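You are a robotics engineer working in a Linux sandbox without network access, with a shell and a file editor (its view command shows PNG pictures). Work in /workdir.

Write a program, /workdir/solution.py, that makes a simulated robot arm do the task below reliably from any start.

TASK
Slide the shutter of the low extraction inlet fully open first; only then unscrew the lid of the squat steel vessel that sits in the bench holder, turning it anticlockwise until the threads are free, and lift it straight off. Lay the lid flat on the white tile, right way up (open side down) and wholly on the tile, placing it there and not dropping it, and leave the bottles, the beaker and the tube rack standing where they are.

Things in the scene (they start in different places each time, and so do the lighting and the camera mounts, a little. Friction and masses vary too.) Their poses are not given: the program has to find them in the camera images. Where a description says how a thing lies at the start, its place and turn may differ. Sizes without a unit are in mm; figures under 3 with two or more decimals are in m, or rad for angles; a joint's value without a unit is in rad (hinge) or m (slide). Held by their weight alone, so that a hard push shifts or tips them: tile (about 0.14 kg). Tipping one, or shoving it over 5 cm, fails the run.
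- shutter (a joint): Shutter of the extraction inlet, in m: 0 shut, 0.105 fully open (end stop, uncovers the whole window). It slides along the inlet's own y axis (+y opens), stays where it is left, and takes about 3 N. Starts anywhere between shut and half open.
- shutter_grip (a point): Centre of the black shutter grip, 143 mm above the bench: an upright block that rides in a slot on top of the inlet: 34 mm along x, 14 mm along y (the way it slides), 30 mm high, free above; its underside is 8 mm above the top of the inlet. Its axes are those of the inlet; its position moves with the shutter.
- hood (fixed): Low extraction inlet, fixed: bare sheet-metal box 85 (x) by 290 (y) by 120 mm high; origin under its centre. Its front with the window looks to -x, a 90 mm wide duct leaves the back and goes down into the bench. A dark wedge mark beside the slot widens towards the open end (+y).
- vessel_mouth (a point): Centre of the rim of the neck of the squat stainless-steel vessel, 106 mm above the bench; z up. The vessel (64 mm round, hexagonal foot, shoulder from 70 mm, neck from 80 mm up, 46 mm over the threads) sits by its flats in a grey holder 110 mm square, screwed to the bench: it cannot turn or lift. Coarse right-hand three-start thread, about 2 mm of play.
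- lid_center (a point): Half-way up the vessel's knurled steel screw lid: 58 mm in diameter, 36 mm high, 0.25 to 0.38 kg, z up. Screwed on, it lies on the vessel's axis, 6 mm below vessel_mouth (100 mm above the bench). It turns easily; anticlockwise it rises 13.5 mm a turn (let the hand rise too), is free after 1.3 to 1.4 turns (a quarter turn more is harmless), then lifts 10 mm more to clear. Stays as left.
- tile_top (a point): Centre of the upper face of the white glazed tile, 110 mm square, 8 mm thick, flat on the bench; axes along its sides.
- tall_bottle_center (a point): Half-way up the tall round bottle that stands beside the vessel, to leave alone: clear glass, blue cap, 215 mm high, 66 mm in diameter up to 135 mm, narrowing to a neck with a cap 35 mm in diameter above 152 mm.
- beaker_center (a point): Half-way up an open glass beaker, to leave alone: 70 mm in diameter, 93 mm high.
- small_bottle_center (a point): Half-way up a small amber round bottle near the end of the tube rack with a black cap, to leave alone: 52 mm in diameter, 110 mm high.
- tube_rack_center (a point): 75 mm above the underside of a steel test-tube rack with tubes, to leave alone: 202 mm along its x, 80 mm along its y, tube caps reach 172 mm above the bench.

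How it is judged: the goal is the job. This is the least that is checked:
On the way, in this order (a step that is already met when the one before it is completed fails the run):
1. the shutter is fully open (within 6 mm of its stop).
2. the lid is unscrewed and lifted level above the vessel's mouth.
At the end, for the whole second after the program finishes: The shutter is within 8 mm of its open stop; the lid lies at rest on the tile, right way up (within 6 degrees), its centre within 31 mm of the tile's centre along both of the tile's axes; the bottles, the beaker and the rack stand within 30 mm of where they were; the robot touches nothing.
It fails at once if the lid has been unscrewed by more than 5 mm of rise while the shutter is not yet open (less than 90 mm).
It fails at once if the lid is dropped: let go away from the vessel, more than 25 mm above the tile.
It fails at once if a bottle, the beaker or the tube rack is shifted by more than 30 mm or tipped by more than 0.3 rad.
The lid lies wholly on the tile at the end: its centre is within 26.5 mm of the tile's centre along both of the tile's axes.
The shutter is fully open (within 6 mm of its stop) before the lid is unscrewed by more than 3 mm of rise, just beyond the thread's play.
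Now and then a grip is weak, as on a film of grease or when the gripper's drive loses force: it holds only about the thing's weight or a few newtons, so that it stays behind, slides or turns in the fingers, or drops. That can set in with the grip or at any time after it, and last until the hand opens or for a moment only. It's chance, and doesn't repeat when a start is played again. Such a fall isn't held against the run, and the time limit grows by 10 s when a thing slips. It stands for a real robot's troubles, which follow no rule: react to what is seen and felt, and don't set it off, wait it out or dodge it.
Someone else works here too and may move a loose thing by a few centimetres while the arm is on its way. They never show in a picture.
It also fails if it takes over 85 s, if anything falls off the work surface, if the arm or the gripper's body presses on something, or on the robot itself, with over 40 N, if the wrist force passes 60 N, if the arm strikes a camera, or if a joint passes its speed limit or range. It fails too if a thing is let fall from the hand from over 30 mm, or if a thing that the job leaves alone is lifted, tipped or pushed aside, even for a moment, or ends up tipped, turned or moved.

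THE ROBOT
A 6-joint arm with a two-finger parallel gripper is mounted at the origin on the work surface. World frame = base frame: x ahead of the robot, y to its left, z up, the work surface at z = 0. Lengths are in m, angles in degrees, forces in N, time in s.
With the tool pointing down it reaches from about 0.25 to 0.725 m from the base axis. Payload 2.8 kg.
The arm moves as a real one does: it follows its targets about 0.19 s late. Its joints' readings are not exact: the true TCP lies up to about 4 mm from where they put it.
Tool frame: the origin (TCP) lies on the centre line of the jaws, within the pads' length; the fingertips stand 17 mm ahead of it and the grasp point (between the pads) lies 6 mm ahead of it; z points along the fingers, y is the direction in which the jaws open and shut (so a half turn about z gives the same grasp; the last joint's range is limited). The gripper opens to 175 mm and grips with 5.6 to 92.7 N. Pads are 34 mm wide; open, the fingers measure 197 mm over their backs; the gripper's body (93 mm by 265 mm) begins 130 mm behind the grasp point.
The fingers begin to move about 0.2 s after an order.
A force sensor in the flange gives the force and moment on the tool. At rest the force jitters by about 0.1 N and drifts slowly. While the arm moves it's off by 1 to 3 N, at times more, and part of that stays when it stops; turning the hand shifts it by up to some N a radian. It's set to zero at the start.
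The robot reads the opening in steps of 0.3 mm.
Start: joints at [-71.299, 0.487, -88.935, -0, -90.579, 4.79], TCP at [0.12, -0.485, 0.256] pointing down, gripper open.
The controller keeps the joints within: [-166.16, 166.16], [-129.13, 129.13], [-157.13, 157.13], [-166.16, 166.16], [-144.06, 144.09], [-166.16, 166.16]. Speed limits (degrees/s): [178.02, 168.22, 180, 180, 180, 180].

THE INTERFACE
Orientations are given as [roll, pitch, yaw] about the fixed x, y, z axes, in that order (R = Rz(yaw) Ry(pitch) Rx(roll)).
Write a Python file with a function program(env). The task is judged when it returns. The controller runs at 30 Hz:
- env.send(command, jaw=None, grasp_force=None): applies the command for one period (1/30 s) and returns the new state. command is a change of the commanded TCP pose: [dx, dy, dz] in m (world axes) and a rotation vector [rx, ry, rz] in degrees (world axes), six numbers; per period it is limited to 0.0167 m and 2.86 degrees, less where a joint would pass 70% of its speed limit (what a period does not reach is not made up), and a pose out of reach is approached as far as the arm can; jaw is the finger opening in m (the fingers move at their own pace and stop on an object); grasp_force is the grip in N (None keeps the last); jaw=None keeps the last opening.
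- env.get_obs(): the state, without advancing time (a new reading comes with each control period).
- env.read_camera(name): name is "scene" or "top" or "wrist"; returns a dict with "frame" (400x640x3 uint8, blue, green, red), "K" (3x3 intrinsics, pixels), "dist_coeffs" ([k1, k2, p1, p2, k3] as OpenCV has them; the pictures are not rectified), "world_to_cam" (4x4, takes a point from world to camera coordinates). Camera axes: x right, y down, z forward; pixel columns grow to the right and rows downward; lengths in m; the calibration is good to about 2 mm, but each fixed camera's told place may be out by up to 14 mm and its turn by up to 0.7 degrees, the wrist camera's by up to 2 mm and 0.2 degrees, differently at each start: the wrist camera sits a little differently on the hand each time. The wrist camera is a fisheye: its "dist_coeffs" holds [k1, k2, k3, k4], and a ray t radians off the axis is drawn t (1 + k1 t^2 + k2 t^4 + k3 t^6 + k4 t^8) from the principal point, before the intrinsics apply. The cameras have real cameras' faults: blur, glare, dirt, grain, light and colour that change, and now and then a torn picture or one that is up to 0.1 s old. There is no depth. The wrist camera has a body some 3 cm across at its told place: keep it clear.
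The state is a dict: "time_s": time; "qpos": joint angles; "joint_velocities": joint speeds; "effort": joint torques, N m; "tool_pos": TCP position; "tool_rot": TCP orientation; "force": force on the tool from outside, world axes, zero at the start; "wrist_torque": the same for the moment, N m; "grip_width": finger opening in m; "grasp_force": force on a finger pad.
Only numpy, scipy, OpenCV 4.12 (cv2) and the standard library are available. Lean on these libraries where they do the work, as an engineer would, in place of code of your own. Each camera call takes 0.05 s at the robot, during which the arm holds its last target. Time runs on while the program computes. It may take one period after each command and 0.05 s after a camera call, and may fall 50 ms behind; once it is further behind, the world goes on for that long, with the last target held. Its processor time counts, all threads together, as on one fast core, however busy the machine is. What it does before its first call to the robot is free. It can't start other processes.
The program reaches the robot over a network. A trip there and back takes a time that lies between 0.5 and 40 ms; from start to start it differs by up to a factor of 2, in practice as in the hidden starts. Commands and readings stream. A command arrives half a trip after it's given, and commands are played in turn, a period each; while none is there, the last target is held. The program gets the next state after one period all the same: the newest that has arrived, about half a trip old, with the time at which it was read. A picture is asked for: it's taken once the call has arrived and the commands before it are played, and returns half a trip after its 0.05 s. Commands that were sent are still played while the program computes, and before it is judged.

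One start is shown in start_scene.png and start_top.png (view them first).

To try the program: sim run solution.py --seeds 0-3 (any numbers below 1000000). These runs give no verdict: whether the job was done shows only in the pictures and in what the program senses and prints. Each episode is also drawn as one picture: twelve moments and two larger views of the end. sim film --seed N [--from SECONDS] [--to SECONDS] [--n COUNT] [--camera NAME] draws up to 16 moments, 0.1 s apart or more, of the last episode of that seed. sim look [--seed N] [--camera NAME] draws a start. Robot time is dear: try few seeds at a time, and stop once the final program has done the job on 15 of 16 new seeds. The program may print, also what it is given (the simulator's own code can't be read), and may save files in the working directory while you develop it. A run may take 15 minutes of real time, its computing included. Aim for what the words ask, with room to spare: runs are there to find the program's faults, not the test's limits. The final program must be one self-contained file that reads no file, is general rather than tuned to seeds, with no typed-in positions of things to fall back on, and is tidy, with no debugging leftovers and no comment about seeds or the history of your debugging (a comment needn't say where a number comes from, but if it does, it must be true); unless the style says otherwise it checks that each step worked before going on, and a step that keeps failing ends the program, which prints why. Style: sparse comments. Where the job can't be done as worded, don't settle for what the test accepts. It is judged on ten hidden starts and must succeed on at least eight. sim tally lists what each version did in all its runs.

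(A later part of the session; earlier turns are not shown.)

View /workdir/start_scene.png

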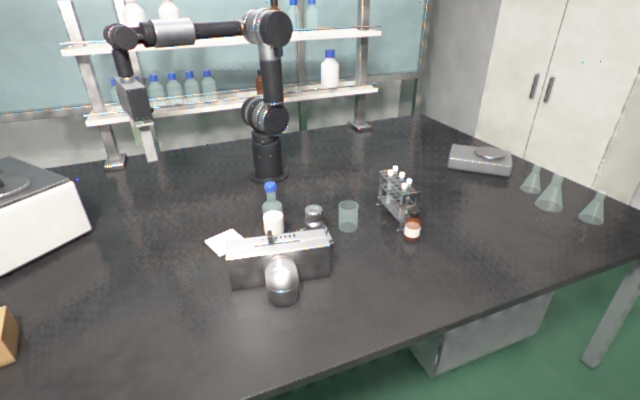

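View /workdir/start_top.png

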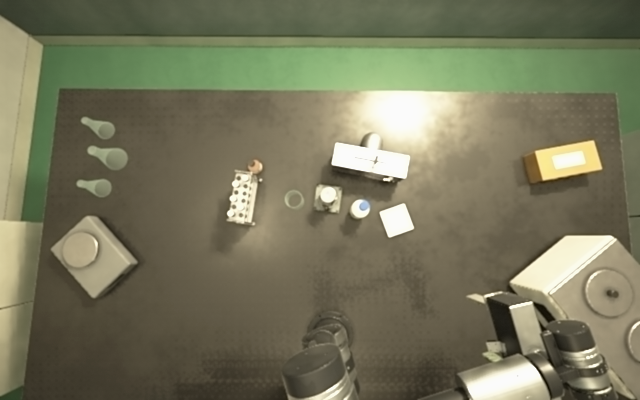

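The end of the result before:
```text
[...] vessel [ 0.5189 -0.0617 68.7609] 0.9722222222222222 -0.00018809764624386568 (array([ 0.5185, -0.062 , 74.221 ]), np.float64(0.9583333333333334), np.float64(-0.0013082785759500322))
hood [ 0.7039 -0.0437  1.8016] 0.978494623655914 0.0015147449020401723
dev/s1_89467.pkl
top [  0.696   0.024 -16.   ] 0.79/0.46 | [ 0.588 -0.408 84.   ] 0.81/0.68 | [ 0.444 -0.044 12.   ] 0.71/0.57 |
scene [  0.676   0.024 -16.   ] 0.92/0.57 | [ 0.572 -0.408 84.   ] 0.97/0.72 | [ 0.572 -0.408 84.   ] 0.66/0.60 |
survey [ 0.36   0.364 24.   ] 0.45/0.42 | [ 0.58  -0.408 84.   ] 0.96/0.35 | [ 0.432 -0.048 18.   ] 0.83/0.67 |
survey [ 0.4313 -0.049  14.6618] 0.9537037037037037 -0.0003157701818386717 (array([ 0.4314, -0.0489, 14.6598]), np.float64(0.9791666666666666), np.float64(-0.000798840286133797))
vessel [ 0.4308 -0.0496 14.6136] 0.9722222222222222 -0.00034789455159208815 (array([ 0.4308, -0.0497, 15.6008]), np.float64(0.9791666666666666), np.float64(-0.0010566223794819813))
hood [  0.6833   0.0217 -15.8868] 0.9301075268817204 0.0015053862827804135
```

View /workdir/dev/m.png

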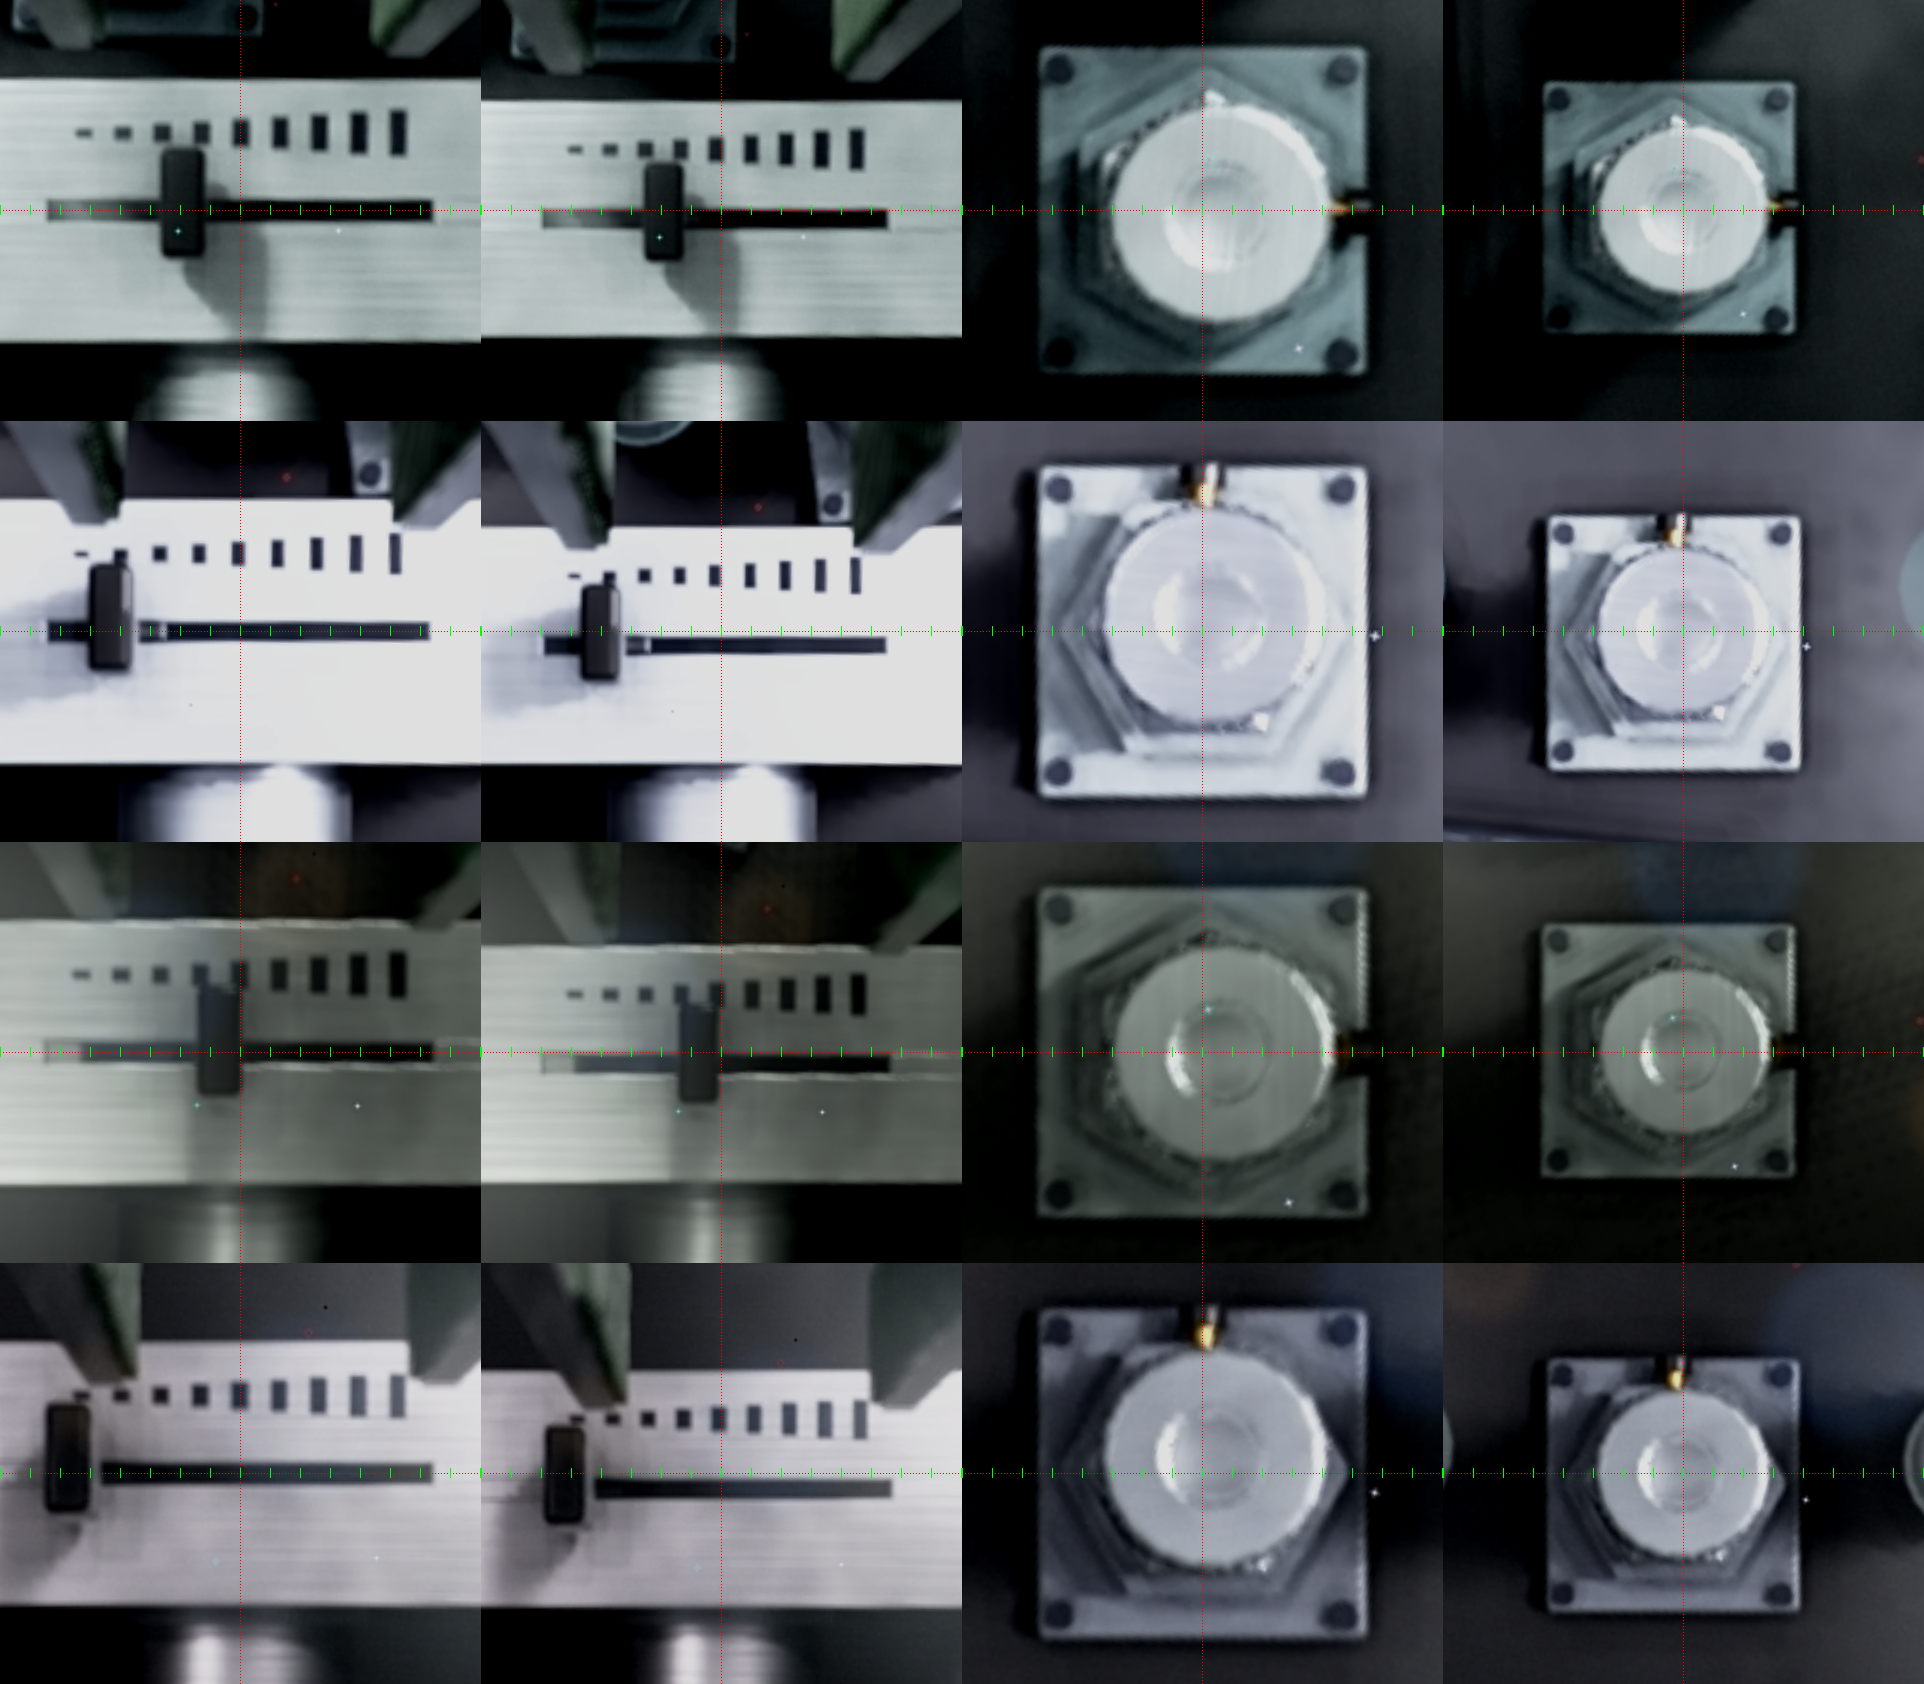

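```bash
cd /workdir; cat > solution.py <<'E'
"""Open the inlet's shutter, unscrew the vessel's lid and lay it on the tile.

Units are m, degrees, N and s. Things have poses (x, y, yaw); the hand, which always
points down, has (x, y, z, yaw).
"""
from collections import namedtuple
from itertools import product

import cv2
import numpy as np
from scipy.optimize import least_squares

cv2.setNumThreads(1)

DT = 1 / 30
TIP = 0.017
MAX_REACH = 0.735
WRIST_RANGE = 158.0
BODY_HALF = np.array([0.0465, 0.1325])

HOOD_HALF, HOOD_TOP = np.array([0.0425, 0.145]), 0.120
GRIP_WIDTH, GRIP_TOP, SHUTTER_TRAVEL = 0.014, 0.158, 0.105
LID_RADIUS, LID_HEIGHT, LID_SEAT = 0.029, 0.036, 0.082
RISE_PER_DEGREE, FREE_RISE = 0.0135 / 360, 0.019
TILE_TOP, HOLDER_TOP, BEAKER_TOP, BOTTLE_TOP = 0.008, 0.008, 0.093, 0.215

OVERVIEW_POSE = (0.42, 0.0, 0.42, 0.0)
TRAVEL_Z = 0.265
CARRY_Z = 0.178
LID_HOLD = TIP + 0.011  # TCP above the underside of the held lid
LID_JAW, LID_FORCE = 0.082, 25.0
STROKE = 275.0


class StepFailed(Exception):
    pass


class LidLost(Exception):
    pass


# ---------------------------------------------------------------- geometry

def heading(deg):
    return np.stack([np.cos(np.radians(deg)), np.sin(np.radians(deg))], -1)


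def turned(points, deg):
    return np.asarray(points) @ np.array([heading(deg), heading(deg + 90)])


def distance(points, place):
    return np.linalg.norm(points[..., :2] - place[:2], axis=-1)


def box_distance(points, pose, half):
    outside = np.abs(turned(points[..., :2] - pose[:2], -pose[2])) - half
    return np.linalg.norm(np.maximum(outside, 0), axis=-1)


def grid(centre, half_x, half_y, step):
    axes = [np.arange(-round(h / step), round(h / step) + 1) * step for h in (half_x, half_y)]
    return np.stack(np.meshgrid(*axes, indexing="ij"), -1) + centre[:2]


def spacing(cells):
    return distance(cells[1, 0], cells[0, 0])


# ---------------------------------------------------------------- vision

# A level edge with outward normals. shade: +1 lighter inside, -1 darker inside, 0 either.
Outline = namedtuple("Outline", "z points normals shade")


def rectangle(size_x, size_y, z, shade):
    points, normals = [], []
    pitch = min(0.004, size_y / 10)
    for side in range(4):
        depth, length = (size_y, size_x) if side % 2 else (size_x, size_y)
        along = np.linspace(-1, 1, int(length / pitch)) * (length / 2 - pitch)
        points.append(turned(np.c_[np.full_like(along, depth / 2), along], 90 * side))
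        normals.append(np.tile(heading(90 * side), (len(along), 1)))
    return Outline(z, np.vstack(points), np.vstack(normals), shade)


def circle(radius, z):
    normals = heading(np.arange(0, 360, 7.5))
    return Outline(z, radius * normals, normals, 0)


def lid_face(underside):
    return circle(LID_RADIUS - 0.001, underside + LID_HEIGHT)


HOOD = rectangle(*2 * HOOD_HALF, HOOD_TOP, 1)
GRIP = rectangle(0.034, GRIP_WIDTH, GRIP_TOP, -1)
TILE = rectangle(0.110, 0.110, TILE_TOP, 1)
HOLDER = rectangle(0.110, 0.110, HOLDER_TOP, 0)
VESSEL = [HOLDER, lid_face(LID_SEAT)]
BEAKER = [circle(0.034, BEAKER_TOP), circle(0.034, 0.002)]
WORKSPACE = grid(np.array([0.5, 0.0]), 0.33, 0.58, 0.004)
HOOD_YAWS, SQUARE_YAWS = np.arange(-52, 53, 4), np.arange(0, 90, 6)


class View:
    """A still picture; the median of three frames removes tears and most grain."""

    def __init__(self, env, camera):
        shots = [env.read_camera(camera) for _ in range(3)]
        self.K, self.dist, self.pose = (
            np.array(shots[-1][key], float) for key in ("K", "dist_coeffs", "world_to_cam"))
        a, b, c = (shot["frame"] for shot in shots)
        image = np.clip(c, np.minimum(a, b), np.maximum(a, b))
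        self.fisheye = camera == "wrist"
        if not self.fisheye:
            image = cv2.undistort(image, self.K, self.dist)
        self.colour = cv2.GaussianBlur(image.astype(np.float32), (0, 0), 0.7)
        self.grey = cv2.cvtColor(self.colour, cv2.COLOR_BGR2GRAY)
        self.last_row = 285 if self.fisheye else 397  # the gripper fills the rows below

    def project(self, xy, z):
        cam = xy.reshape(-1, 2) @ self.pose[:3, :2].T + self.pose[:3, 2:] @ [z, 1]
        rays = cam / cam[:, 2:]
        if self.fisheye:
            uv = cv2.fisheye.distortPoints(rays[None, :, :2].copy(), self.K, self.dist)
        else:
            uv = rays @ self.K[:2].T
        return uv.reshape(xy.shape).astype(np.float32)

    def sample(self, xy, z, colour=False):
        uv = self.project(xy, z)
        seen = ((uv > 2) & (uv < [637, self.last_row])).all(-1)
        image = self.colour if colour else self.grey
        return cv2.remap(image, uv, None, cv2.INTER_LINEAR, borderMode=cv2.BORDER_REPLICATE), seen

    def correct(self, offset):
        """Take out a mounting error that shows things displaced by offset."""
        self.pose[:3, 3] += self.pose[:3, :2] @ offset
        return self


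def edge_field(view, cells, z):
    """Gradient on a level plane as complex numbers, saturating at unit length."""
    image, seen = view.sample(cells, z)
    gradient = (cv2.Sobel(image, -1, 0, 1) + 1j * cv2.Sobel(image, -1, 1, 0)) * seen
    size = np.abs(gradient)
    noise = 4 + 2.5 * np.median(size[seen]) if seen.any() else 1
    return gradient / np.hypot(size, noise)


def correlate(field, offsets, weights):
    reach = np.abs(offsets).max(0)
    kernel = np.zeros(2 * reach + 1, complex)
    np.add.at(kernel, tuple((offsets + reach).T), weights)
    return sum(cv2.filter2D(part(field).astype(np.float32), -1, part(kernel).astype(np.float32),
                            borderType=cv2.BORDER_CONSTANT) for part in (np.real, np.imag))


def match(view, model, cells, yaws=(0,)):
    """For each cell, the best share of the model's edges in the picture, and its yaw."""
    scores = np.zeros((len(yaws),) + cells.shape[:2], np.float32)
    for outline in model:
        field = edge_field(view, cells, outline.z)
        unsigned = field ** 2
        for score, yaw in zip(scores, yaws):
            offsets = np.rint(turned(outline.points, yaw) / spacing(cells)).astype(int)
            normals = turned(outline.normals, yaw) @ [1, 1j]
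            support = correlate(unsigned, offsets, normals ** 2)
            if outline.shade:
                support = (support - outline.shade * correlate(field, offsets, normals)) / 2
            score += support
    return scores.max(0) / sum(len(o.points) for o in model), np.asarray(yaws)[scores.argmax(0)]


def best(score, yaw, cells):
    at = np.unravel_index(score.argmax(), score.shape)
    return np.r_[cells[at], yaw[at]], float(score[at])


def search(view, model, cells, yaws=(0,)):
    return best(*match(view, model, cells, yaws), cells)


def disc_mean(image, cells, radius):
    size = 2 * round(radius / spacing(cells)) + 1
    disc = cv2.getStructuringElement(cv2.MORPH_ELLIPSE, (size, size)).astype(np.float32)
    return cv2.filter2D(image, -1, disc / disc.sum())


def spread(score, cells):
    return cv2.dilate(score, np.ones((2 * cells + 1,) * 2, np.uint8))


def refine(view, outline, pose):
    """Fit an outline to the nearest edges; also return the share of it in view that fits."""
    across = np.arange(-0.005, 0.005, 0.00025)
    for _ in range(2):
        points, normals = turned(outline.points, pose[2]), turned(outline.normals, pose[2])
        strips, seen = view.sample(
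            pose[:2] + points[:, None] + across[:, None] * normals[:, None], outline.z)
        seen = seen.all(axis=1)
        slope = np.gradient(cv2.GaussianBlur(strips, (15, 1), 2.5), axis=1)
        slope = -outline.shade * slope if outline.shade else np.abs(slope)
        use = seen & (slope.max(axis=1) > 0.15)
        if use.mean() < 0.2:
            return pose, 0.0
        shift_mm = 1000 * across[slope.argmax(axis=1)][use]
        lever = 1000 * np.radians(points[:, 0] * normals[:, 1] - points[:, 1] * normals[:, 0])
        design = np.c_[normals, lever, np.ones(len(points))][use]  # x, y, yaw, bloom
        fit = least_squares(lambda x: np.r_[design @ x - shift_mm, 0.3 * x[2:]], np.zeros(4),
                            loss="cauchy", f_scale=0.5)
        pose = pose + fit.x[:3] * [0.001, 0.001, 1]
    return pose, np.sum(np.abs(fit.fun[:-2]) < 1.2) / seen.sum()


def locate(view, outline, near, reach, yaws=(0,)):
    rough, _ = search(view, [outline], grid(near, reach, reach, 0.0025), yaws)
    return refine(view, outline, rough)


def find_bottle(view, vessel):
    """The tall bottle, by its blue cap; None if that does not show."""
    cells = grid(vessel, 0.22, 0.22, 0.002)
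    image, seen = view.sample(cells, BOTTLE_TOP - 0.005, colour=True)
    blue = (image[..., 0] - image[..., 2]) * seen
    score = disc_mean(blue, cells, 0.016) - disc_mean(blue, cells, 0.032)
    pose, contrast = best(score, np.zeros_like(score), cells)
    return pose if contrast > 15 else None


# ---------------------------------------------------------------- motion

def progress(seconds, ramp=0.45):
    """Shares of a move done after each period, for a move of `seconds` at full speed."""
    speed = np.convolve(np.ones(max(1, int(np.ceil(seconds / DT)))), np.hanning(round(ramp / DT)))
    return np.cumsum(speed) / speed.sum()


class Arm:
    def __init__(self, env):
        self.env = env
        self.state = env.get_obs()
        self.target = np.r_[self.state["tool_pos"], self.state["tool_rot"][2]]
        self.jaw = self.squeeze = None
        self.holding = False
        self.readings = []
        self.turning_bias, self.fixed_bias = np.zeros(2), np.zeros(3)
        camera = np.linalg.inv(env.read_camera("wrist")["world_to_cam"])[:2, 3]
        self.camera_offset = turned(camera - self.target[:2], -self.target[3])
        self.side_offset = turned(self.target[:2], -self.state["qpos"][0])[1]

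    @property
    def pose(self):
        lag = (self.state["tool_rot"][2] - self.target[3] + 180) % 360 - 180
        return np.r_[self.state["tool_pos"], self.target[3] + lag]

    @property
    def width(self):
        return self.state["grip_width"]

    def middle_yaw(self, xy):
        """The hand's yaw at xy with the last joint in the middle of its range."""
        return np.degrees(np.arctan2(xy[1], xy[0]) - np.arcsin(self.side_offset / np.hypot(*xy[:2])))

    def step(self, target):
        change = target - self.target
        self.state = self.env.send([*change[:3], 0, 0, change[3]], self.jaw, self.squeeze)
        self.target = np.array(target)
        self.readings.append(np.r_[self.state["force"], self.pose[3]])
        if self.holding and self.width < 2 * LID_RADIUS - 0.005:
            self.holding, self.jaw = False, LID_JAW
            raise LidLost

    def wait(self, seconds):
        for _ in range(round(seconds / DT)):
            self.step(self.target)

    def move(self, xy=None, z=None, yaw=None, speed=0.3):
        start, goal = self.target, self.target.copy()
        if xy is not None:
            goal[:2] = np.asarray(xy[:2]) * min(1, MAX_REACH / np.hypot(*xy[:2]))
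        goal[2] = start[2] if z is None else z
        goal[3] = start[3] if yaw is None else yaw
        self.follow(np.array([start, goal]), speed)

    def follow(self, path, speed):
        legs = np.diff(path, axis=0)
        times = np.maximum(np.linalg.norm(legs[:, :3], axis=1) / speed, np.abs(legs[:, 3]) / 83)
        times = np.r_[0, np.cumsum(times)]
        if times[-1] > 1e-6:
            for share in progress(times[-1]):
                self.step(np.array([np.interp(share * times[-1], times, axis) for axis in path.T]))

    def rise(self):
        self.move(z=max(self.target[2], TRAVEL_Z))

    def centre_on(self, xy):
        """Take out the servo's standing error."""
        self.wait(0.4)
        self.step(self.target + np.r_[np.clip(xy[:2] - self.pose[:2], -0.003, 0.003), 0, 0])

    def look(self):
        self.wait(0.45)
        view = View(self.env, "wrist")
        if self.holding:
            rim = self.pose[:2] + (LID_RADIUS + 0.004) * heading(self.pose[3])
            view.last_row = view.project(rim, self.pose[2] - LID_HOLD)[1]
        return view

    def look_down_on(self, xy, yaw, ahead=0.01):
        self.rise()
        self.move(xy[:2] + turned([ahead, 0] - self.camera_offset, yaw), TRAVEL_Z, yaw)
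        return self.look()

    def force(self, periods=3):
        """Force on the hand since the last tare."""
        mean = np.mean(self.readings[-periods:], axis=0)
        return mean[:3] - np.r_[turned(self.turning_bias, mean[3]), 0] - self.fixed_bias

    def tare(self):
        self.fixed_bias += self.force(5)

    def learn_turning_bias(self, since):
        """From readings in free air, find the sensor offset that turns with the hand."""
        readings = np.array(self.readings[since:])
        design = np.c_[np.exp(1j * np.radians(readings[:, 3])), np.ones(len(readings))]
        bias = np.linalg.lstsq(design, readings[:, :2] @ [1, 1j], rcond=None)[0][0]
        self.turning_bias = np.array([bias.real, bias.imag])

    def give(self, slack=(2.5, 2.5, 5.0)):
        """One period's yielding to the force on the hand."""
        force = self.force()
        excess = force - np.clip(force, np.negative(slack), slack)
        return np.r_[np.clip(0.0002 * excess, -0.008, 0.008) * DT, 0]

    def creep(self, direction, reach, speed, limit):
        """Advance until a force over limit opposes (True) or reach is covered (False)."""
        direction = np.r_[direction, 0]
        for _ in range(round(reach / speed / DT)):
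            sideways = self.give()
            self.step(self.target + sideways + (speed * DT - sideways @ direction) * direction)
            if -self.force(2) @ direction[:3] > limit:
                self.step(self.target + (self.pose - self.target) @ direction * direction)
                return True
        return False

    def grasp(self, width, force):
        """Close lightly, yield, then squeeze; True if something of that width is held."""
        self.tare()
        self.jaw = 0.0
        for self.squeeze, periods in ((8.0, 18), (force, 9)):
            for _ in range(periods):
                self.step(self.target + self.give())
        return abs(self.width - width) < 0.004

    def release(self, jaw):
        self.holding, self.jaw = False, jaw
        for _ in range(60):
            self.step(self.target)
            if self.width > jaw - 0.005:
                return
        raise StepFailed("the fingers do not open")


# ---------------------------------------------------------------- the job

class Job:
    def __init__(self, env):
        self.env, self.arm = env, Arm(env)
        self.hood = self.vessel = self.tile = self.bottle = self.beaker = None
        self.camera_errors = {}
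        self.strokes = 0

    def say(self, text):
        print(f"{self.arm.state['time_s']:5.1f} s  {text}")

    def run(self):
        fixed = {name: View(self.env, name) for name in ("top", "scene")}
        self.arm.follow(np.array([self.arm.target, OVERVIEW_POSE]), 0.32)
        overview = self.arm.look()
        opening = self.find_hood(fixed)
        self.find_things(fixed, overview)
        self.open_shutter(opening)
        self.measure_vessel()
        self.move_lid_to_tile()

    def find_hood(self, fixed):
        """Find the inlet, align the fixed cameras on it and return the shutter's opening."""
        maps = {name: match(view, [HOOD], WORKSPACE, HOOD_YAWS) for name, view in fixed.items()}
        score = maps["top"][0] + spread(maps["scene"][0], 12)
        self.arm.jaw = 0.1
        for _ in range(3):
            self.hood, _ = best(score, maps["top"][1], WORKSPACE)
            opening = self.read_shutter(SHUTTER_TRAVEL / 4)
            if opening is not None:
                break
            score[distance(WORKSPACE, self.hood) < 0.04] = 0
        else:
            raise StepFailed("cannot find the inlet and its shutter grip")
        for name, (score, yaw) in maps.items():
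            seen, _ = best(score * (distance(WORKSPACE, self.hood) < 0.06), yaw, WORKSPACE)
            self.camera_errors[name] = (seen - self.hood)[:2]
            fixed[name].correct(self.camera_errors[name])
        return opening

    def find_things(self, fixed, overview):
        cells = WORKSPACE
        free = box_distance(cells, self.hood, HOOD_HALF) > 0.04
        blank_squares = []
        for view in (overview, *fixed.values()):
            clutter = disc_mean(np.abs(edge_field(view, cells, TILE_TOP)) ** 2, cells, 0.04)
            blank_squares.append(match(view, [TILE], cells, SQUARE_YAWS)[0] - clutter)
        blank_square = np.max(blank_squares, axis=0)

        # The holder and the tile are squares of one size; only the tile is blank.
        score, yaw = match(overview, VESSEL, cells, SQUARE_YAWS)
        score += spread(match(fixed["top"], VESSEL, cells, SQUARE_YAWS)[0], 2)
        score -= 2 * spread(np.maximum(blank_square - 0.75, 0), 4)
        self.vessel, _ = best(score * free, yaw, cells)

        score = blank_square + np.mean([spread(s, 3) for s in blank_squares], axis=0) / 2
        self.tile, support = best(score * free * (distance(cells, self.vessel) > 0.1), yaw, cells)
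        if support < 0.6:
            raise StepFailed("cannot find the tile")

        self.bottle = find_bottle(overview, self.vessel)
        cells = grid(self.vessel, 0.22, 0.22, 0.002)
        score, yaw = match(overview, BEAKER, cells)
        self.beaker, _ = best(score * self.clear_of(cells, self.vessel, self.bottle), yaw, cells)

    @staticmethod
    def clear_of(cells, *things):
        return np.all([distance(cells, t) > 0.055 for t in things if t is not None], axis=0)

    # ------------------------------------------------------------ shutter

    def grip_place(self, opening):
        return self.hood[:2] + (opening - SHUTTER_TRAVEL / 2) * heading(self.hood[2] + 90)

    def read_shutter(self, expected):
        """Measure the inlet's pose and return the shutter's opening; None if not seen."""
        for ahead in (0.02, -0.02):
            view = self.arm.look_down_on(self.grip_place(expected), self.hood[2], ahead)
            hood, fit = locate(view, HOOD, self.hood, 0.19, self.hood[2] + np.arange(-6, 7, 2))
            if fit < 0.5:
                continue
            self.hood = hood
            local = grid(np.zeros(2), 0.025, 0.07, 0.0007)
            score, yaw = match(view, [GRIP], turned(local, hood[2]) + hood[:2])
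            grip, support = best(score * (np.abs(local[..., 0]) < 0.003), yaw, local)
            if support > 0.4:
                return grip[1] + SHUTTER_TRAVEL / 2
        return None

    def open_shutter(self, opening):
        arm = self.arm
        for _ in range(3):
            self.say(f"shutter at {1000 * opening:.0f} mm, sliding it")
            arm.jaw, stopped = 0.04, False
            arm.move(self.grip_place(opening), yaw=self.hood[2])
            arm.move(z=GRIP_TOP - 0.022 + TIP, speed=0.2)
            arm.centre_on(self.grip_place(opening))
            if arm.grasp(GRIP_WIDTH, 20.0):
                stopped = self.slide_shutter(SHUTTER_TRAVEL - opening)
            arm.release(0.04)
            opening = self.read_shutter(SHUTTER_TRAVEL)
            if opening is None:
                raise StepFailed("cannot see whether the shutter is open")
            if opening > SHUTTER_TRAVEL - (0.004 if stopped else 0.001):
                self.say(f"shutter open at {1000 * opening:.1f} mm, stop felt: {stopped}")
                return
        raise StepFailed("the shutter does not open fully")

    def slide_shutter(self, travel):
        """Slide the held grip; True if it came up against the stop."""
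        arm, along = self.arm, np.r_[heading(self.hood[2] + 90), 0, 0]
        quick = max(travel - 0.006, 0)
        for share in np.diff(progress(quick / 0.06), prepend=0):
            sideways = arm.give()
            arm.step(arm.target + sideways + (quick * share - sideways @ along) * along)
            if -arm.force() @ along[:3] > 20:
                break
        arm.wait(0.2)
        stopped = arm.creep(along[:3], 0.018, 0.009, 10.0)
        arm.wait(0.1)
        return stopped

    # ------------------------------------------------------------ unscrewing

    def wound_yaw(self):
        return self.arm.middle_yaw(self.vessel) - WRIST_RANGE

    def measure_vessel(self):
        """Average views from opposite sides, which cancels the camera's mounting error."""
        arm, since = self.arm, len(self.arm.readings)
        arm.jaw = LID_JAW
        for ahead in (0.01, -0.03):
            found = []
            for yaw in (self.wound_yaw() + 180, self.wound_yaw() + 4):
                view = arm.look_down_on(self.vessel, yaw, ahead)
                pose, fit = locate(view, HOLDER, self.vessel, 0.11, SQUARE_YAWS)
                if fit > 0.55:
                    found.append(pose)
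                if self.bottle is None:
                    self.bottle = find_bottle(view, self.vessel)
            if found and distance(found[0], found[-1]) < 0.01:
                self.vessel = np.mean(found, axis=0)
                arm.learn_turning_bias(since)
                return
        raise StepFailed("cannot find the vessel")

    def grip_lid_on_vessel(self, yaw=None):
        arm = self.arm
        # Capped so that the pads still reach a lid that has slipped and not risen.
        z = LID_SEAT + LID_HOLD + min(self.strokes * STROKE * RISE_PER_DEGREE, 0.013)
        if distance(arm.target, self.vessel) > 0.01:
            arm.rise()
            arm.move(self.vessel, yaw=yaw)
        arm.move(self.vessel, z, yaw, speed=0.2)
        arm.centre_on(self.vessel)
        arm.holding = arm.grasp(2 * LID_RADIUS, LID_FORCE)
        return arm.holding

    def turn_lid(self):
        arm, screw = self.arm, STROKE * np.array([0, 0, RISE_PER_DEGREE, 1])
        self.strokes += 1
        self.say(f"unscrewing, stroke {self.strokes}")
        for share in np.diff(progress(STROKE / 80), prepend=0):
            arm.step(arm.target + share * screw + arm.give())
            if np.linalg.norm(arm.force()) > 30:
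                self.say("the lid binds")
                break
        for _ in range(9):
            arm.step(arm.target + arm.give())

    def take_lid_from_vessel(self):
        """Unscrew until a gentle pull lifts the lid; False if no lid is on the vessel."""
        arm, must_turn = self.arm, self.strokes < 2
        while self.strokes < 7:
            if not self.grip_lid_on_vessel(self.wound_yaw() if must_turn else None):
                arm.release(LID_JAW)
                return False
            if must_turn:
                self.turn_lid()
            if self.strokes >= 2:
                if not arm.creep([0, 0, 1], 0.012, 0.008, 11.0):
                    arm.move(z=CARRY_Z, speed=0.08)
                    arm.wait(0.2)
                    self.say("lid lifted off")
                    return True
                self.say("the thread still holds")
            arm.release(LID_JAW)
            must_turn = True
        raise StepFailed("the lid does not come free")

    # ------------------------------------------------------------ placing

    def low_yaw(self, xy):
        """The nearest yaw at which the hand can go down to the bench at xy."""
        arm = self.arm

        def cost(yaw):
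            hand = np.r_[xy[:2], yaw]
            fingers = turned(list(product((-0.017, 0.017), (-0.052, 0.052))), yaw) + xy[:2]
            crowding = [0.02 - box_distance(fingers, self.hood, HOOD_HALF).min(),
                        0.055 - distance(fingers, self.beaker).min(),
                        0.07 - distance(fingers, self.vessel).min()]
            if self.bottle is None:
                crowding.append(0.25 - box_distance(self.vessel, hand, BODY_HALF))
            else:
                crowding.append(0.075 - box_distance(self.bottle, hand, BODY_HALF))
            return np.sum(np.maximum(crowding, 0) ** 2) + 2e-7 * abs(yaw - arm.target[3])

        return min(arm.middle_yaw(xy) + np.arange(-140, 141, 4), key=cost)

    def route(self, goal):
        """A curve to goal that keeps the lid from passing over the glassware and the inlet."""
        start, t = self.arm.target[:2], np.linspace(0, 1, 30)[:, None]
        span = goal[:2] - start
        side = turned(span, 90) / max(np.linalg.norm(span), 1e-6)

        def cost(curve):
            crowding = [0.10 - distance(curve, self.beaker),
                        0.06 - box_distance(curve, self.hood, HOOD_HALF),
                        4 * (0.28 - np.linalg.norm(curve, axis=1)),
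                        4 * (np.linalg.norm(curve, axis=1) - MAX_REACH)]
            if self.bottle is not None:
                crowding.append(2 * (0.125 - distance(curve, self.bottle)))
            length = np.linalg.norm(np.diff(curve, axis=0), axis=1).sum()
            return length + 30 * np.sum(np.maximum(crowding, 0) ** 2)

        bulges = product(np.linspace(-0.27, 0.27, 19), repeat=2)
        return min((start + t * t * (3 - 2 * t) * span + 3 * t * (1 - t) * (a + (b - a) * t) * side
                    for a, b in bulges), key=cost)

    def update_tile(self, view, other_cameras=("scene", "top")):
        """Find the tile again, since it may have been moved; glare can hide it from one side."""
        pose, fit = locate(view, TILE, self.tile, 0.13, SQUARE_YAWS)
        if fit > 0.7 and distance(pose, self.tile) < 0.08:
            self.tile = pose
            return True
        for name in other_cameras:
            view = View(self.env, name).correct(self.camera_errors[name])
            pose, support = search(view, [TILE], grid(self.tile, 0.16, 0.16, 0.003), SQUARE_YAWS)
            if support > 0.6 and distance(pose, self.tile) < 0.1:
                self.tile = pose
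                return True
        return False

    def carry_to_tile(self):
        arm, curve = self.arm, self.route(self.tile)
        tight = (self.bottle is None or distance(curve, self.bottle).min() < 0.095
                 or box_distance(curve, self.hood, HOOD_HALF).min() < 0.025)
        z = BOTTLE_TOP + 0.03 + LID_HOLD if tight else CARRY_Z
        arm.move(z=z, speed=0.2)
        yaws = np.linspace(arm.target[3], self.low_yaw(self.tile), len(curve))
        arm.follow(np.c_[curve, np.full(len(curve), z), yaws], 0.25)

    def set_lid_down(self):
        arm, hover = self.arm, TILE_TOP + LID_HOLD + 0.025
        self.update_tile(arm.look())
        for _ in range(3):
            aim = self.tile
            arm.move(aim, yaw=self.low_yaw(aim))
            arm.move(z=hover, speed=0.15)
            self.update_tile(arm.look(), other_cameras=())
            if distance(aim, self.tile) < 0.01:
                break
            self.say("the tile has moved")
            arm.move(z=CARRY_Z, speed=0.2)
        else:
            raise StepFailed("the tile does not stay in one place")
        arm.tare()
        if not arm.creep([0, 0, -1], 0.045, 0.012, 5.0):
            raise StepFailed("the lid does not meet the tile")
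        arm.wait(0.2)
        arm.release(LID_JAW)
        self.say("lid set down")

    def find_loose_lid(self, near):
        """Return the lid's place and the height of what it lies on."""
        arm = self.arm
        for reach in (0.09, 0.2, 0.3):
            view = arm.look_down_on(near, arm.target[3])
            if distance(near, self.tile) < 0.12:
                self.update_tile(view)
            cells = grid(near, reach, reach, 0.002)
            score, yaw = match(view, [lid_face(TILE_TOP / 2)], cells)
            free = self.clear_of(cells, self.vessel, self.bottle, self.beaker)
            lid, support = best(score * free, yaw, cells)
            floor = TILE_TOP if box_distance(lid, self.tile, 0.055) == 0 else 0.0
            lid, fit = refine(view, lid_face(floor), lid)
            print('lid',lid,support,fit,self.tile)
            if support > 0.4 and fit > 0.5:
                return lid, floor
        raise StepFailed("cannot see the lid lying flat")

    def pick_up_lid(self, lid, floor):
        arm = self.arm
        arm.move(lid, yaw=self.low_yaw(lid))
        arm.move(z=floor + LID_HEIGHT + TIP + 0.01, speed=0.2)
        arm.centre_on(lid)
        arm.tare()
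        if not arm.creep([0, 0, -1], arm.target[2] - floor - LID_HOLD, 0.03, 8.0):
            arm.wait(0.3)
            arm.holding = arm.grasp(2 * LID_RADIUS, LID_FORCE)
        if not arm.holding:
            raise LidLost

    def move_lid_to_tile(self):
        arm, on_vessel = self.arm, True
        for _ in range(8):
            try:
                if on_vessel:
                    on_vessel = self.take_lid_from_vessel()
                if not on_vessel:
                    lid, floor = self.find_loose_lid(arm.pose)
                    miss = np.abs(turned((lid - self.tile)[:2], -self.tile[2])).max()
                    if miss < 0.018:
                        self.say(f"done: the lid lies {1000 * miss:.0f} mm from the tile's centre")
                        return
                    self.say("picking the lid up again")
                    self.pick_up_lid(lid, floor)
                self.carry_to_tile()
                self.set_lid_down()
            except LidLost:
                self.say("the lid slipped from the fingers")
                arm.release(LID_JAW)
            on_vessel = distance(arm.pose, self.vessel) < 0.015
        raise StepFailed("the lid keeps slipping")


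def program(env):
    job = Job(env)
    try:
        job.run()
    except StepFailed as reason:
        job.say(f"stopped: {reason}")
E
cat > dev/wrap.py <<'E'

import pickle
np.set_printoptions(precision=4,suppress=True,linewidth=170)
class _Env:
    def __init__(s,e): s.e=e; s.L=[]; s.C=[]; s.job=None
    def get_obs(s): return s.e.get_obs()
    def send(s,c,jaw=None,f=None):
        o=s.e.send(c,jaw,f); a=s.job.arm
        s.L.append(dict(o,cmd=a.target+[c[0],c[1],c[2],c[5]],jaw=jaw,f=a.force(1) if a.readings else np.zeros(3))); return o
    def read_camera(s,n):
        c=s.e.read_camera(n); s.C.append((n,c,len(s.L))); return c
_loc=locate
_notes=[]
def locate(view,o,*a):
    r=_loc(view,o,*a); _notes.append(f"{'H' if o is HOOD else 'T' if o is TILE else 'V'}({r[0][0]*1e3:.1f},{r[0][1]*1e3:.1f},{r[0][2]:.0f}|{r[1]:.2f})"); return r
def program(env):
    e=_Env(env); job=e.job=Job(e)
    try: job.run()
    except StepFailed as r: job.say(f"stopped: {r}")
    finally:
        tag=int(e.C[1][1]['frame'].sum())%100000
        print('log',tag,*_notes,'bottle',job.bottle,'beaker',job.beaker)
        pickle.dump((e.L,e.C,{k:getattr(job,k) for k in('hood','vessel','tile','bottle','beaker','camera_errors')}),open(f'dev/log_{tag}.pkl','wb'))
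E
cat > dev/go.sh <<'E'
cd /workdir; cat solution.py dev/wrap.py $2 > dev/logged.py; sim run dev/logged.py --seeds $1
E
cat > dev/plot.py <<'E'
import sys,pickle,cv2,numpy as np
L,C,J=pickle.load(open(f'/workdir/dev/log_{sys.argv[1]}.pkl','rb'))
g=lambda k:np.array([s[k] for s in L]); t=g('time_s')
t0,t1=(float(sys.argv[2]),float(sys.argv[3])) if len(sys.argv)>2 else (0,t[-1])
m=(t>=t0)&(t<=t1);W=1920
def pl(name,Y):
    Y=Y.reshape(len(t),-1)[m];im=np.full((170,W,3),255,np.uint8);lo,hi=Y.min(),Y.max()+1e-9
    X=lambda x:(x-t0)/(t1-t0)*W
    for s in range(int(t0),int(t1)+1,2): cv2.line(im,(int(X(s)),0),(int(X(s)),170),(225,)*3);cv2.putText(im,str(s),(int(X(s)),166),0,.35,(0,0,0))
    y0=int(160-(0-lo)/(hi-lo)*150);cv2.line(im,(0,y0),(W,y0),(190,)*3)
    for y,c in zip(Y.T,[(0,0,255),(0,160,0),(255,0,0)]): cv2.polylines(im,[np.c_[X(t[m]),160-(y-lo)/(hi-lo)*150].astype(np.int32)],False,c,1,cv2.LINE_AA)
    cv2.putText(im,f'{name} [{lo:.2f},{hi:.2f}]',(4,14),0,.5,(0,0,0));im[-1]=0;return im
R=[pl('raw F',g('force')),pl('F',g('f')),pl('M',g('wrist_torque')),pl('cmd-pos mm',np.clip(1e3*(g('cmd')[:,:3]-g('tool_pos')),-5,5)),pl('z,q6',np.c_[1e3*g('tool_pos')[:,2],g('qpos')[:,5]]),pl('width,grip',np.c_[1e3*np.minimum(g('grip_width'),.09),g('grasp_force')])]
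I=[cv2.resize(c['frame'][:320],(480,240)) for n,c,i in C[1:][2::3] if n=='wrist']
I+=[I[0]*0]*(-len(I)%4)
R+=[np.hstack(I[i:i+4]) for i in range(0,len(I),4)]
cv2.imwrite('/workdir/dev/m.png',np.vstack(R))
E
bash dev/go.sh 0 | tee dev/out; python3 dev/plot.py $(grep -oP 'log \K\d+' dev/out)
```

View /workdir/dev/m.png

```text
seed 0: ran (53.03 s, 1.26 s of it while the program computed)
  peaks (forces smoothed over 0.04 s; joint_speed as a share of its limit): {'wrist_N': 18.6, 'joint_speed': 0.47}
  printed:
      5.7 s  shutter at 43 mm, sliding it
     14.5 s  shutter open at 105.0 mm, stop felt: True
     23.3 s  unscrewing, stroke 1
     32.9 s  unscrewing, stroke 2
     39.7 s  lid lifted off
     47.8 s  lid set down
    lid [ 0.6091 -0.4241  0.    ] 0.2778265178203583 0.2708333333333333 [ 0.5855 -0.4123 17.1413]
    lid [ 0.5052 -0.5825  0.    ] 0.3074561655521393 0.525 [ 0.5856 -0.4122 17.1171]
    lid [ 0.5033 -0.5839  0.    ] 0.3086583614349365 0.475 [ 0.5856 -0.4122 17.0746]
     51.4 s  stopped: cannot see the lid lying flat
    log 7639 H(691.6,50.8,-16|1.00) H(691.7,50.6,-16|1.00) V(444.9,-4.2,65|0.98) V(450.0,-2.9,65|0.98) T(585.3,-411.9,17|1.00) T(585.4,-411.8,17|1.00) T(585.5,-412.3,17|1.00) T(585.6,-412.2,17|1.00) T(585.6,-412.2,17|1.00) bottle [ 0.386 -0.116  0.   ] beaker [0.482 0.126 0.   ]
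seed 0 drawn, picture: /workdir/pics/film_6_0.png
1 run
```

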